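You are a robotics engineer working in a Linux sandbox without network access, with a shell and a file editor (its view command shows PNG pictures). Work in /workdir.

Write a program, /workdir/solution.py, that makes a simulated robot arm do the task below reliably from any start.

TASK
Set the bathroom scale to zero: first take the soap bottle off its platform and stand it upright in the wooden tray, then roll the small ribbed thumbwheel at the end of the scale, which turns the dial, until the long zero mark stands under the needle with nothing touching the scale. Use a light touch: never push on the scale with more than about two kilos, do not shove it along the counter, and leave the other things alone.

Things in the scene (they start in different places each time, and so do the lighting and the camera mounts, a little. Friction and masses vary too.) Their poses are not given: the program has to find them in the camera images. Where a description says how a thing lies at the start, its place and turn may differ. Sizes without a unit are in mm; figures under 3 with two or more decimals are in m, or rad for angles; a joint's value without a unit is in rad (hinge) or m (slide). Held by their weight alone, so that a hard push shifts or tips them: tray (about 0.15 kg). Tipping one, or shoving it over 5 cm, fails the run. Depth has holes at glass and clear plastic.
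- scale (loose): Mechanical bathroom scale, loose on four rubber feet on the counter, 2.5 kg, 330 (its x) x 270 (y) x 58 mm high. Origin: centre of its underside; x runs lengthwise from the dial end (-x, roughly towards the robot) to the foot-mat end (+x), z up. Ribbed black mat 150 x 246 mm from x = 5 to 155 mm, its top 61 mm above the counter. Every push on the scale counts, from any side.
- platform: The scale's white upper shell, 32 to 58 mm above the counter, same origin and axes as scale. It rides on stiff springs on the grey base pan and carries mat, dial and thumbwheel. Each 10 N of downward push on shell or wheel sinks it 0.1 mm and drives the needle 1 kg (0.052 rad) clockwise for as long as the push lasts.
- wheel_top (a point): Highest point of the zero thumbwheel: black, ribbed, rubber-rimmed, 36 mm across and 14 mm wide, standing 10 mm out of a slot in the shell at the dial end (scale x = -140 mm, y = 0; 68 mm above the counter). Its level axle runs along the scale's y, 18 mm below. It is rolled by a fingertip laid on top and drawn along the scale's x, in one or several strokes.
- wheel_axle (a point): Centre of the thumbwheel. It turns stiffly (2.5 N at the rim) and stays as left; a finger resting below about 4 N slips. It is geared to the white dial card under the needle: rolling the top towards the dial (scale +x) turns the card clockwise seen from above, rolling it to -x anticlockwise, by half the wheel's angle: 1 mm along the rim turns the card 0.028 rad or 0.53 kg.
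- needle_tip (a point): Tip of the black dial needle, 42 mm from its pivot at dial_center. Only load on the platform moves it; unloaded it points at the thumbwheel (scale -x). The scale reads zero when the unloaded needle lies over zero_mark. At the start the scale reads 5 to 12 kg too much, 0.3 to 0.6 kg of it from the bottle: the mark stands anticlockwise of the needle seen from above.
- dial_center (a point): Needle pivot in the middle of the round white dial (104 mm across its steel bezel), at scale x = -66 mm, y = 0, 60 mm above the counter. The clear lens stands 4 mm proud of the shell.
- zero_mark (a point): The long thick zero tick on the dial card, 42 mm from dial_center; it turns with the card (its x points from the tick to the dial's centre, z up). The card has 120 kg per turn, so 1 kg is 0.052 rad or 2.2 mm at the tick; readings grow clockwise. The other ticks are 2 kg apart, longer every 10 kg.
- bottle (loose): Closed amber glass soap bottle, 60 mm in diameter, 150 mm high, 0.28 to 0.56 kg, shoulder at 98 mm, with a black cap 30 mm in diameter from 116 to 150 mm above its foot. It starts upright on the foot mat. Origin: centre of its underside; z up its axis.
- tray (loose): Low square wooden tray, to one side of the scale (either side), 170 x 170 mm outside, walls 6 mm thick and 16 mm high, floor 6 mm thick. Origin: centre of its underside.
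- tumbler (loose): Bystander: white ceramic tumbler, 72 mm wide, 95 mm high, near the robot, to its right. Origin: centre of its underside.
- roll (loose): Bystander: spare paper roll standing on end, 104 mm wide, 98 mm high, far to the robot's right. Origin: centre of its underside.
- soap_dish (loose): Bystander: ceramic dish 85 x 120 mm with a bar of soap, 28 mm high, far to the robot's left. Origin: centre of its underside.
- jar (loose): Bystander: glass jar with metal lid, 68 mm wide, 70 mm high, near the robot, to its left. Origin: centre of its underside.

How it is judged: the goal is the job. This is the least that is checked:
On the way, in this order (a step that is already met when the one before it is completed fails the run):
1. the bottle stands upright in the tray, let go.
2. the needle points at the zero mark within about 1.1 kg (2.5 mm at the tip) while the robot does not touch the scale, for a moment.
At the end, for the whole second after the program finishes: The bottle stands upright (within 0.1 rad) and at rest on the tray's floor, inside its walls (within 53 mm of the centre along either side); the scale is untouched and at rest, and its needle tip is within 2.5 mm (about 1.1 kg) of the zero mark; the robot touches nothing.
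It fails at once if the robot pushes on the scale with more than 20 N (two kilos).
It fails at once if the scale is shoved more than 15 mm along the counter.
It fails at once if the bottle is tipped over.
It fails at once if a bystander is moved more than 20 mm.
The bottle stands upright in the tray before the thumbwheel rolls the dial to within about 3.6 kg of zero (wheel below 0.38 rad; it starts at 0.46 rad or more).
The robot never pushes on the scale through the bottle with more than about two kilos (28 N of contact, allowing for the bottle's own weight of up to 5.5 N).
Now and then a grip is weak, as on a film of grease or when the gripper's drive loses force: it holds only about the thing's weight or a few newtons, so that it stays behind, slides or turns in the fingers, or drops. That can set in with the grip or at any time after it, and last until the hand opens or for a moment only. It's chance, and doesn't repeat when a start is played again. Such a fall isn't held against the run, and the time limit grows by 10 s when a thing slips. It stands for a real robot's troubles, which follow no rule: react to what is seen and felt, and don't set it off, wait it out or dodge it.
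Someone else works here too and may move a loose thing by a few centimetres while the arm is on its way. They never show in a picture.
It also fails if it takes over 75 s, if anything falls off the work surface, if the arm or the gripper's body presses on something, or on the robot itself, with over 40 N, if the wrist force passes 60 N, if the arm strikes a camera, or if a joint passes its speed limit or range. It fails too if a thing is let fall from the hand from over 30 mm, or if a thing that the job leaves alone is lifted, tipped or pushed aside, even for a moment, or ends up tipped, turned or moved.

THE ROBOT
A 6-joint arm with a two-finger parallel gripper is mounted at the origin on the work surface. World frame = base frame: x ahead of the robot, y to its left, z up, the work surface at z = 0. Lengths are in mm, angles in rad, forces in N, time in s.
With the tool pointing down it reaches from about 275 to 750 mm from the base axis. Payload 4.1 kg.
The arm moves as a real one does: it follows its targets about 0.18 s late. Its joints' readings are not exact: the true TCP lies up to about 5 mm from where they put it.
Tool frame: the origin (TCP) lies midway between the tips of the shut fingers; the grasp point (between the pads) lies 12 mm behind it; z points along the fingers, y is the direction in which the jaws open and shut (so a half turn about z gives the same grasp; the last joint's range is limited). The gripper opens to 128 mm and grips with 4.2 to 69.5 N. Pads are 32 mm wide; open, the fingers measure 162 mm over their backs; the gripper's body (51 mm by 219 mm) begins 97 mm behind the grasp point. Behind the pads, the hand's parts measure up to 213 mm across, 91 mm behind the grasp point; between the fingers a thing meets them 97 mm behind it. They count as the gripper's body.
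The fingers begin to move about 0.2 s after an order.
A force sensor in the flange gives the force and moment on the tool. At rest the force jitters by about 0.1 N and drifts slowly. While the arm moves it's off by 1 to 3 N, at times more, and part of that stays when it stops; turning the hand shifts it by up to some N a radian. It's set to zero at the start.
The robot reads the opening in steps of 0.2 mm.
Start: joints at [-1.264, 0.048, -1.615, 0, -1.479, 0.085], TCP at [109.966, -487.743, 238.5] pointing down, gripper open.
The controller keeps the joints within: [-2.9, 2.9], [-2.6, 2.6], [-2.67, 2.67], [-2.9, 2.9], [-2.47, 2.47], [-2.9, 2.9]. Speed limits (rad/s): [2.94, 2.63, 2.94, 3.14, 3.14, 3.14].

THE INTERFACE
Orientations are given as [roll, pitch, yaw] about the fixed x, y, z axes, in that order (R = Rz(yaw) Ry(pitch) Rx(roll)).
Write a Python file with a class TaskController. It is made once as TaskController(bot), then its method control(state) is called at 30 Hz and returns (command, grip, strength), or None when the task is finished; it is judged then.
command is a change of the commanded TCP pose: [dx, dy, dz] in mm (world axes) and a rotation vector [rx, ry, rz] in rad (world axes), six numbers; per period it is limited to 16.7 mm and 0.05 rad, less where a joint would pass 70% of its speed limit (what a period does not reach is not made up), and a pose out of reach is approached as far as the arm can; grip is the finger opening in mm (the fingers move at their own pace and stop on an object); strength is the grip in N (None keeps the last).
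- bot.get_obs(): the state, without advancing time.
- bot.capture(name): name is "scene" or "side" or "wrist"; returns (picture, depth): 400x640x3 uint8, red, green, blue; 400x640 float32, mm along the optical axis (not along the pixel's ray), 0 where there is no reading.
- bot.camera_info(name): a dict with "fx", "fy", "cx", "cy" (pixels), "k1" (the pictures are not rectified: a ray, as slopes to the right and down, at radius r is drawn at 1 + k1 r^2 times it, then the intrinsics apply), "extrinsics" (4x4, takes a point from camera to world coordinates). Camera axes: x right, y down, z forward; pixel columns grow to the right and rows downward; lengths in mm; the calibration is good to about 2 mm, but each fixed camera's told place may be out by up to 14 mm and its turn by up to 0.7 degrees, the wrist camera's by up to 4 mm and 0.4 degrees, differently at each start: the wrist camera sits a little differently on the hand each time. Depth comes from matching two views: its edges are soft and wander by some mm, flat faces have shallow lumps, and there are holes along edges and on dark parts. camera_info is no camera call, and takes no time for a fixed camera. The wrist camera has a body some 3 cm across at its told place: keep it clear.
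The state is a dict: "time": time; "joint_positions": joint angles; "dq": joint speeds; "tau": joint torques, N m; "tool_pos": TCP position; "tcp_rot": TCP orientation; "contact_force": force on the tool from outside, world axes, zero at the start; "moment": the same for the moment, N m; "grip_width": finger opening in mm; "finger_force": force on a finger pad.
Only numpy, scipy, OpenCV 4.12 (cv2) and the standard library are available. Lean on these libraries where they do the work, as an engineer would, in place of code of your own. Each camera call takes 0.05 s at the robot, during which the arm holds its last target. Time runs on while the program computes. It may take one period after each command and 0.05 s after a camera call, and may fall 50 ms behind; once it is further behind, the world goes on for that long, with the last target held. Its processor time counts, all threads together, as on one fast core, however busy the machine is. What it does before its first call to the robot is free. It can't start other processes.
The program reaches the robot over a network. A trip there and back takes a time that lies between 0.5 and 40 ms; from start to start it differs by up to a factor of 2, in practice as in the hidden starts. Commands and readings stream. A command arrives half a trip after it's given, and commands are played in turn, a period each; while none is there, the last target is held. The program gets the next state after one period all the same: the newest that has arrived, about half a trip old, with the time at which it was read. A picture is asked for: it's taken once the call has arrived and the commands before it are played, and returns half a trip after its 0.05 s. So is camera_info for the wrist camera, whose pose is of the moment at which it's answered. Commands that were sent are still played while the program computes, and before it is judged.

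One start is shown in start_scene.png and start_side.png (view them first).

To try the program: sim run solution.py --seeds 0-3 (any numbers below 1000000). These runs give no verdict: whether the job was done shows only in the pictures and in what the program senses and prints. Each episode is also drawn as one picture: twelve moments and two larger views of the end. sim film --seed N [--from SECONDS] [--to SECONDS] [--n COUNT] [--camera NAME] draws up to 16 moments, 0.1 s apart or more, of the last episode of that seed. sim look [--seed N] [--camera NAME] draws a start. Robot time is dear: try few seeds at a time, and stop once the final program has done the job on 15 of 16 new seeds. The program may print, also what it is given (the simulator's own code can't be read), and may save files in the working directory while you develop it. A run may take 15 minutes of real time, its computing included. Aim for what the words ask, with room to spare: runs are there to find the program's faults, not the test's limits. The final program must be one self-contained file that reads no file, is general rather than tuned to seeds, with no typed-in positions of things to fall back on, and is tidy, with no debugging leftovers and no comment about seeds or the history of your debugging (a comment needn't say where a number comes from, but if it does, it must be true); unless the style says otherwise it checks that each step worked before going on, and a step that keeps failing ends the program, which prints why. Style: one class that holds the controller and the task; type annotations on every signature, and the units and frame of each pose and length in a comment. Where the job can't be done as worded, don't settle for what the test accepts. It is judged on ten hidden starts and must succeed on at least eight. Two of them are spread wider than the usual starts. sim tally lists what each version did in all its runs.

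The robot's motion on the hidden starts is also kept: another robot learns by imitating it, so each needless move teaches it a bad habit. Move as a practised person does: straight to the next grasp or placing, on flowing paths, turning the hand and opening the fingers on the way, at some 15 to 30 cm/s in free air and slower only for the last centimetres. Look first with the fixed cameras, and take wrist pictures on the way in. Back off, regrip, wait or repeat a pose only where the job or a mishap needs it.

View /workdir/start_scene.png

View /workdir/start_side.png

```bash
cd /workdir; ls -la; sim --help; sim run --help; sim look --help; sim film --help; nproc; python3 -V; python3 -c "import matplotlib; print('mpl')"
```

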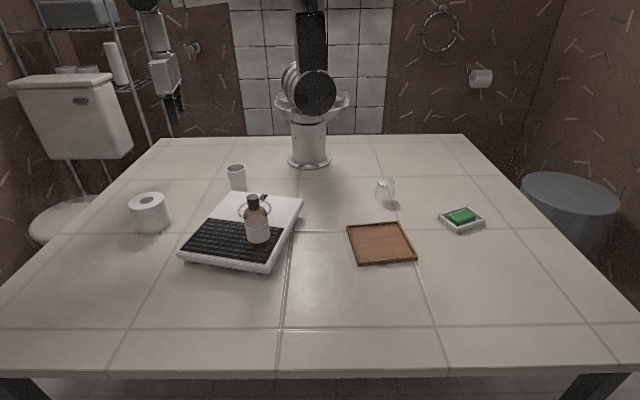

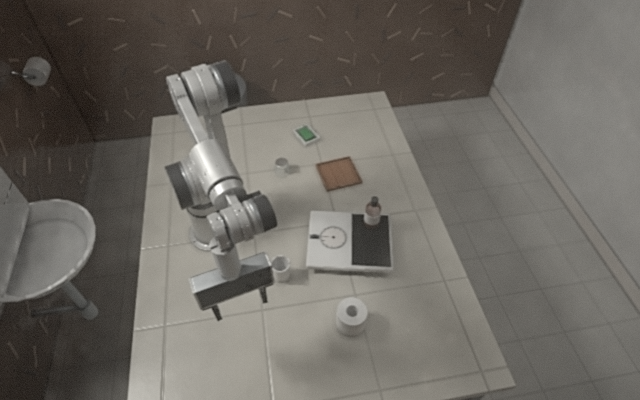

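```text
total 676
drwxr-xr-x  3 agent agent   4096 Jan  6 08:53 .
drwxr-xr-x 23 root  root    4096 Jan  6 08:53 ..
drwxr-xr-x  2 agent agent   4096 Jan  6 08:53 pics
-rw-r--r--  1 agent agent 351377 Jan  1  1970 start_scene.png
-rw-r--r--  1 agent agent 324249 Jan  1  1970 start_side.png
usage: sim [-h] {run,look,film,tally} ...

positional arguments:
  {run,look,film,tally}

options:
  -h, --help            show this help message and exit
usage: sim run [-h] [--seeds SEEDS] [--film] program

positional arguments:
  program

options:
  -h, --help     show this help message and exit
  --seeds SEEDS
  --film
usage: sim look [-h] [--seed SEED] [--camera CAMERA]

options:
  -h, --help       show this help message and exit
  --seed SEED
  --camera CAMERA
usage: sim film [-h] [--seed SEED] [--from START] [--to STOP] [--n N]
                [--camera CAMERA]

options:
  -h, --help       show this help message and exit
  --seed SEED
  --from START
  --to STOP
  --n N
  --camera CAMERA
4
Python 3.13.15
Traceback (most recent call last):
  File "<string>", line 1, in <module>
    import matplotlib; print('mpl')
    ^^^^^^^^^^^^^^^^^
ModuleNotFoundError: No module named 'matplotlib'
```

```bash
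cd /workdir; mkdir -p data; cat > probe0.py <<'E'
import numpy as np, pickle, time, os
class TaskController:
    def __init__(s,bot):
        s.bot=bot
        d={}
        for n in ("scene","side","wrist"):
            d[n]=(bot.capture(n),bot.camera_info(n))
        d['obs']=bot.get_obs()
        print(d['obs']); 
        for n in ("scene","side","wrist"): print(n,d[n][1])
        pickle.dump(d,open(f"data/start_{int(time.time()*1000)}_{np.random.default_rng().integers(1e6)}.pkl","wb"))
    def control(s,st): return None
E
sim run probe0.py --seeds 0-1; ls data pics; sim tally
```

```bash
cd /workdir; for s in 2 3 4 5 6 7; do sim look --seed $s --camera side; done; sim look --seed 0 --camera wrist; ls pics
```

```text
seed 0: ran (1.47 s)
  peaks (forces smoothed over 0.04 s; joint_speed as a share of its limit): {'wrist_N': 0.02, 'joint_speed': 0.0}
  printed:
    {'time': 0.1667, 'joint_positions': array([-1.26409862e+00,  4.82012004e-02, -1.61449256e+00,  1.00040479e-04,
           -1.47894687e+00,  8.49004195e-02]), 'dq': array([ 0.0002395 ,  0.0060044 , -0.00259805, -0.00191863,  0.00216871,
           -0.00052764]), 'tau': array([-1.25822130e-02, -3.70011646e+01,  3.21805799e+01, -1.35328737e+00,
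            5.47534529e-02, -1.75992281e-03]), 'tool_pos': array([ 110.00015439, -487.71603209,  238.49717291]), 'tcp_rot': array([-3.14149746e+00,  5.62506016e-05, -1.34900821e+00]), 'contact_force': array([0.2000283 , 0.0478109 , 0.07612234]), 'moment': array([0.00398824, 0.00463118, 0.00352605]), 'finger_force': 0.0, 'grip_width': 128.466}
    scene {'fx': 317.4310597515384, 'fy': 317.4310597515384, 'cx': 320.5654980724061, 'cy': 202.17724844919485, 'k1': -0.018664797613024153, 'extrinsics': array([[ 1.23805642e-02,  5.33781557e-01, -8.45531768e-01,
             1.30282415e+03],
           [ 9.99847292e-01,  3.82140678e-03,  1.70525468e-02,
             1.57959109e+01],
           [ 1.23334558e-02, -8.45613769e-01, -5.33652734e-01,
             6.21769126e+02],
           [ 0.00000000e+00,  0.00000000e+00,  0.00000000e+00,
             1.00000000e+00]])}
    side {'fx': 443.20865352905946, 'fy': 443.20865352905946, 'cx': 313.95983632516516, 'cy': 201.67738713898143, 'k1': -0.011581843701879282, 'extrinsics': array([[ 9.82893819e-01, -1.50696826e-01,  1.05878269e-01,
             2.30398149e+02],
           [-1.83430080e-01, -7.49404567e-01,  6.36196669e-01,
            -1.16187669e+03],
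           [-1.65271607e-02, -6.44735033e-01, -7.64227447e-01,
             1.51017947e+03],
           [ 0.00000000e+00,  0.00000000e+00,  0.00000000e+00,
             1.00000000e+00]])}
    wrist {'fx': 385.8362647381443, 'fy': 385.8362647381443, 'cx': 320.6542345811449, 'cy': 205.02347603661195, 'k1': -0.04509944385133477, 'extrinsics': array([[-9.75465607e-01, -2.13753906e-01, -5.26888622e-02,
             1.45701723e+02],
           [-2.20151604e-01,  9.46738982e-01,  2.34986323e-01,
            -5.54901213e+02],
           [-3.46644702e-04,  2.40820614e-01, -9.70569581e-01,
             4.32439108e+02],
           [ 0.00000000e+00,  0.00000000e+00,  0.00000000e+00,
             1.00000000e+00]])}
seed 1: ran (1.47 s)
  peaks (forces smoothed over 0.04 s; joint_speed as a share of its limit): {'wrist_N': 0.02, 'joint_speed': 0.0}
  printed:
    {'time': 0.1667, 'joint_positions': array([-1.26409818e+00,  4.81833438e-02, -1.61450222e+00,  8.15171383e-05,
           -1.47899682e+00,  8.48899781e-02]), 'dq': array([-7.69384402e-04,  2.44665416e-03,  1.80582935e-03,  9.61856464e-05,
            1.38130006e-03,  1.26975081e-03]), 'tau': array([-1.48648191e-02, -3.70536053e+01,  3.21717918e+01, -1.39916086e+00,
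            3.33591270e-02,  1.04835527e-02]), 'tool_pos': array([ 109.98651133, -487.69658548,  238.50253195]), 'tcp_rot': array([-3.14151938e+00,  9.62872211e-05, -1.34899563e+00]), 'contact_force': array([-0.04688516,  0.26598133, -0.08758425]), 'moment': array([-0.00041195, -0.0030856 , -0.00681638]), 'finger_force': 0.0, 'grip_width': 128.466}
    scene {'fx': 317.4310597515384, 'fy': 317.4310597515384, 'cx': 320.5654980724061, 'cy': 202.17724844919485, 'k1': -0.018664797613024153, 'extrinsics': array([[-2.93594349e-03,  5.64028525e-01, -8.25750085e-01,
             1.29043591e+03],
           [ 9.99907861e-01, -9.28815768e-03, -9.89943446e-03,
             3.88807560e+01],
           [-1.32532604e-02, -8.25703066e-01, -5.63949287e-01,
             6.14545490e+02],
           [ 0.00000000e+00,  0.00000000e+00,  0.00000000e+00,
             1.00000000e+00]])}
    side {'fx': 443.20865352905946, 'fy': 443.20865352905946, 'cx': 313.95983632516516, 'cy': 201.67738713898143, 'k1': -0.011581843701879282, 'extrinsics': array([[ 9.87696320e-01, -1.24326334e-01,  9.48627573e-02,
             2.47099521e+02],
           [-1.56173803e-01, -7.52722621e-01,  6.39545463e-01,
            -1.16527347e+03],
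           [-8.10699957e-03, -6.46491777e-01, -7.62877879e-01,
             1.50696338e+03],
           [ 0.00000000e+00,  0.00000000e+00,  0.00000000e+00,
             1.00000000e+00]])}
    wrist {'fx': 385.8362647381443, 'fy': 385.8362647381443, 'cx': 320.6542345811449, 'cy': 205.02347603661195, 'k1': -0.04509944385133477, 'extrinsics': array([[-9.75465607e-01, -2.13753906e-01, -5.26888622e-02,
             1.45699109e+02],
           [-2.20151604e-01,  9.46738982e-01,  2.34986323e-01,
            -5.54901560e+02],
           [-3.46644702e-04,  2.40820614e-01, -9.70569581e-01,
             4.32434657e+02],
           [ 0.00000000e+00,  0.00000000e+00,  0.00000000e+00,
             1.00000000e+00]])}
2 run
data:
start_1799226084158_213078.pkl
start_1799226084199_921364.pkl

pics:
version 1, probe0.py: 2 runs, on seeds 0-1; peak wrist force 0 N, highest fall 0 mm, largest shift of a thing to be left alone 0 mm
The program as it stands hasn't run.
```

```text
picture: /workdir/pics/look_1.png
picture: /workdir/pics/look_2.png
picture: /workdir/pics/look_3.png
picture: /workdir/pics/look_4.png
picture: /workdir/pics/look_5.png
picture: /workdir/pics/look_6.png
picture: /workdir/pics/look_7.png
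look_1.png
look_2.png
look_3.png
look_4.png
look_5.png
look_6.png
look_7.png
```

```bash
cd /workdir; python3 -c "
import cv2,numpy as np
ims=[cv2.imread(f'pics/look_{i}.png') for i in range(1,8)]
print([i.shape for i in ims])
cv2.imwrite('m.png',np.vstack([np.hstack(ims[0:2]),np.hstack(ims[2:4]),np.hstack(ims[4:6])]))
"
```

View /workdir/m.png

View /workdir/pics/look_7.png

```text
[(400, 640, 3), (400, 640, 3), (400, 640, 3), (400, 640, 3), (400, 640, 3), (400, 640, 3), (400, 640, 3)]
```

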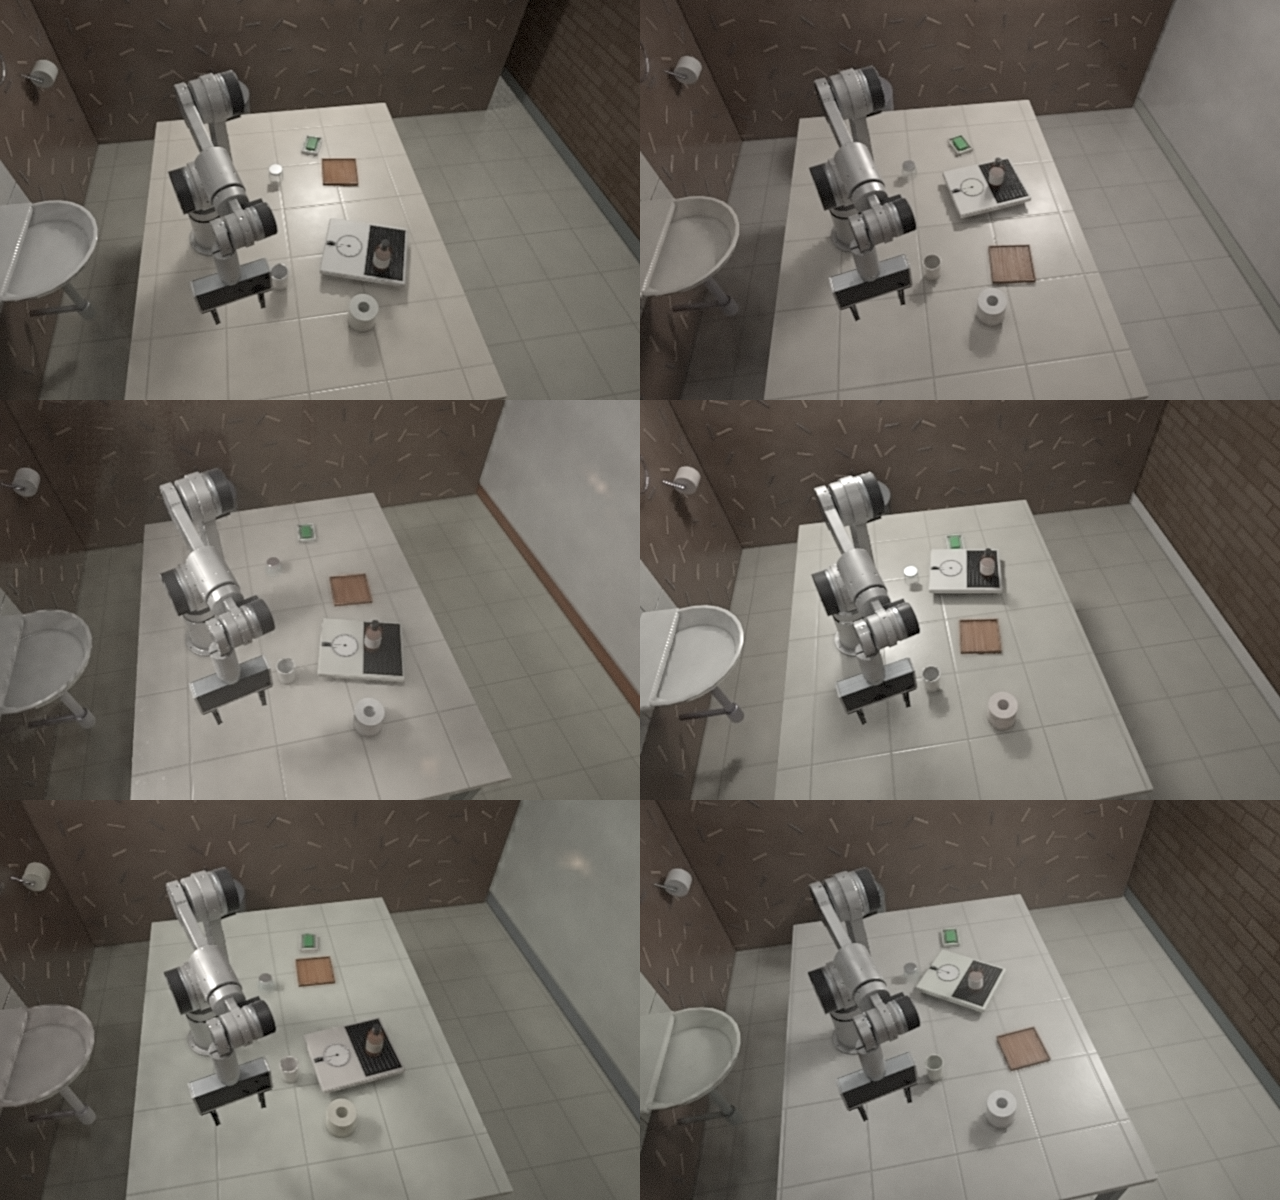

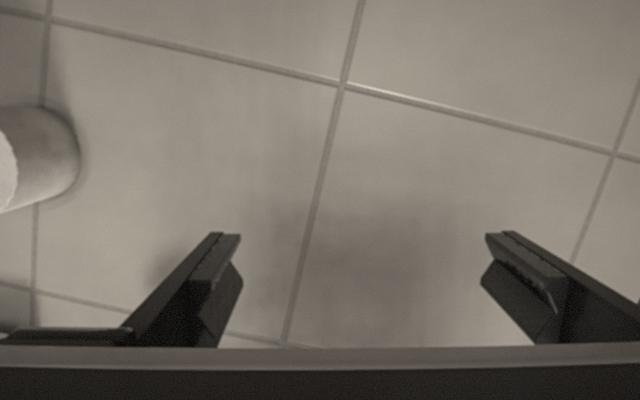

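```bash
cd /workdir; cat > lib.py <<'E'
import numpy as np, cv2, pickle, glob
from scipy.spatial.transform import Rotation as Rot
def rays(info):
    v,u=np.mgrid[0:400,0:640].astype(float)
    xd=(u-info['cx'])/info['fx']; yd=(v-info['cy'])/info['fy']
    x,y=xd.copy(),yd.copy()
    for _ in range(6):
        s=1+info['k1']*(x*x+y*y); x=xd/s;y=yd/s
    return np.dstack([x,y,np.ones_like(x)])
def cloud(d,info):
    E=info['extrinsics']; return (rays(info)*d[...,None])@E[:3,:3].T+E[:3,3]
def proj(P,info):
    E=info['extrinsics']; c=(P-E[:3,3])@E[:3,:3]; x=c[...,0]/c[...,2]; y=c[...,1]/c[...,2]
    s=1+info['k1']*(x*x+y*y)
    return np.stack([info['fx']*x*s+info['cx'],info['fy']*y*s+info['cy']],-1)
def hcol(z,ok,lo=-20,hi=160):
    c=cv2.applyColorMap(np.clip((z-lo)/(hi-lo)*255,0,255).astype(np.uint8),cv2.COLORMAP_TURBO); c[~ok]=0; return c
E
python3 -c "
from lib import *
rows=[]
for f in sorted(glob.glob('data/start*')):
    d=pickle.load(open(f,'rb'))
    o=d['obs'];T=np.eye(4);T[:3,:3]=Rot.from_euler('xyz',o['tcp_rot']).as_matrix();T[:3,3]=o['tool_pos']
    print((np.linalg.inv(T)@d['wrist'][1]['extrinsics']).round(3))
    for n in ('scene','side'):
        (im,dp),info=d[n]; P=cloud(dp,info)
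        rows.append(np.hstack([im[...,::-1],hcol(P[...,2],dp>0)]))
cv2.imwrite('m.png',np.vstack(rows))
(im,dp),info=d['wrist']; P=cloud(dp,info);cv2.imwrite('m2.png',np.hstack([im[...,::-1],hcol(P[...,2],dp>0,-10,300)]))
"
```

View /workdir/m.png

View /workdir/m2.png

```text
[[   0.      -0.971   -0.241   73.396]
 [   1.       0.      -0.     -20.068]
 [   0.      -0.241    0.971 -193.938]
 [   0.       0.       0.       1.   ]]
[[   0.      -0.971   -0.241   73.382]
 [   1.       0.      -0.     -20.067]
 [   0.      -0.241    0.971 -193.944]
 [   0.       0.       0.       1.   ]]
```

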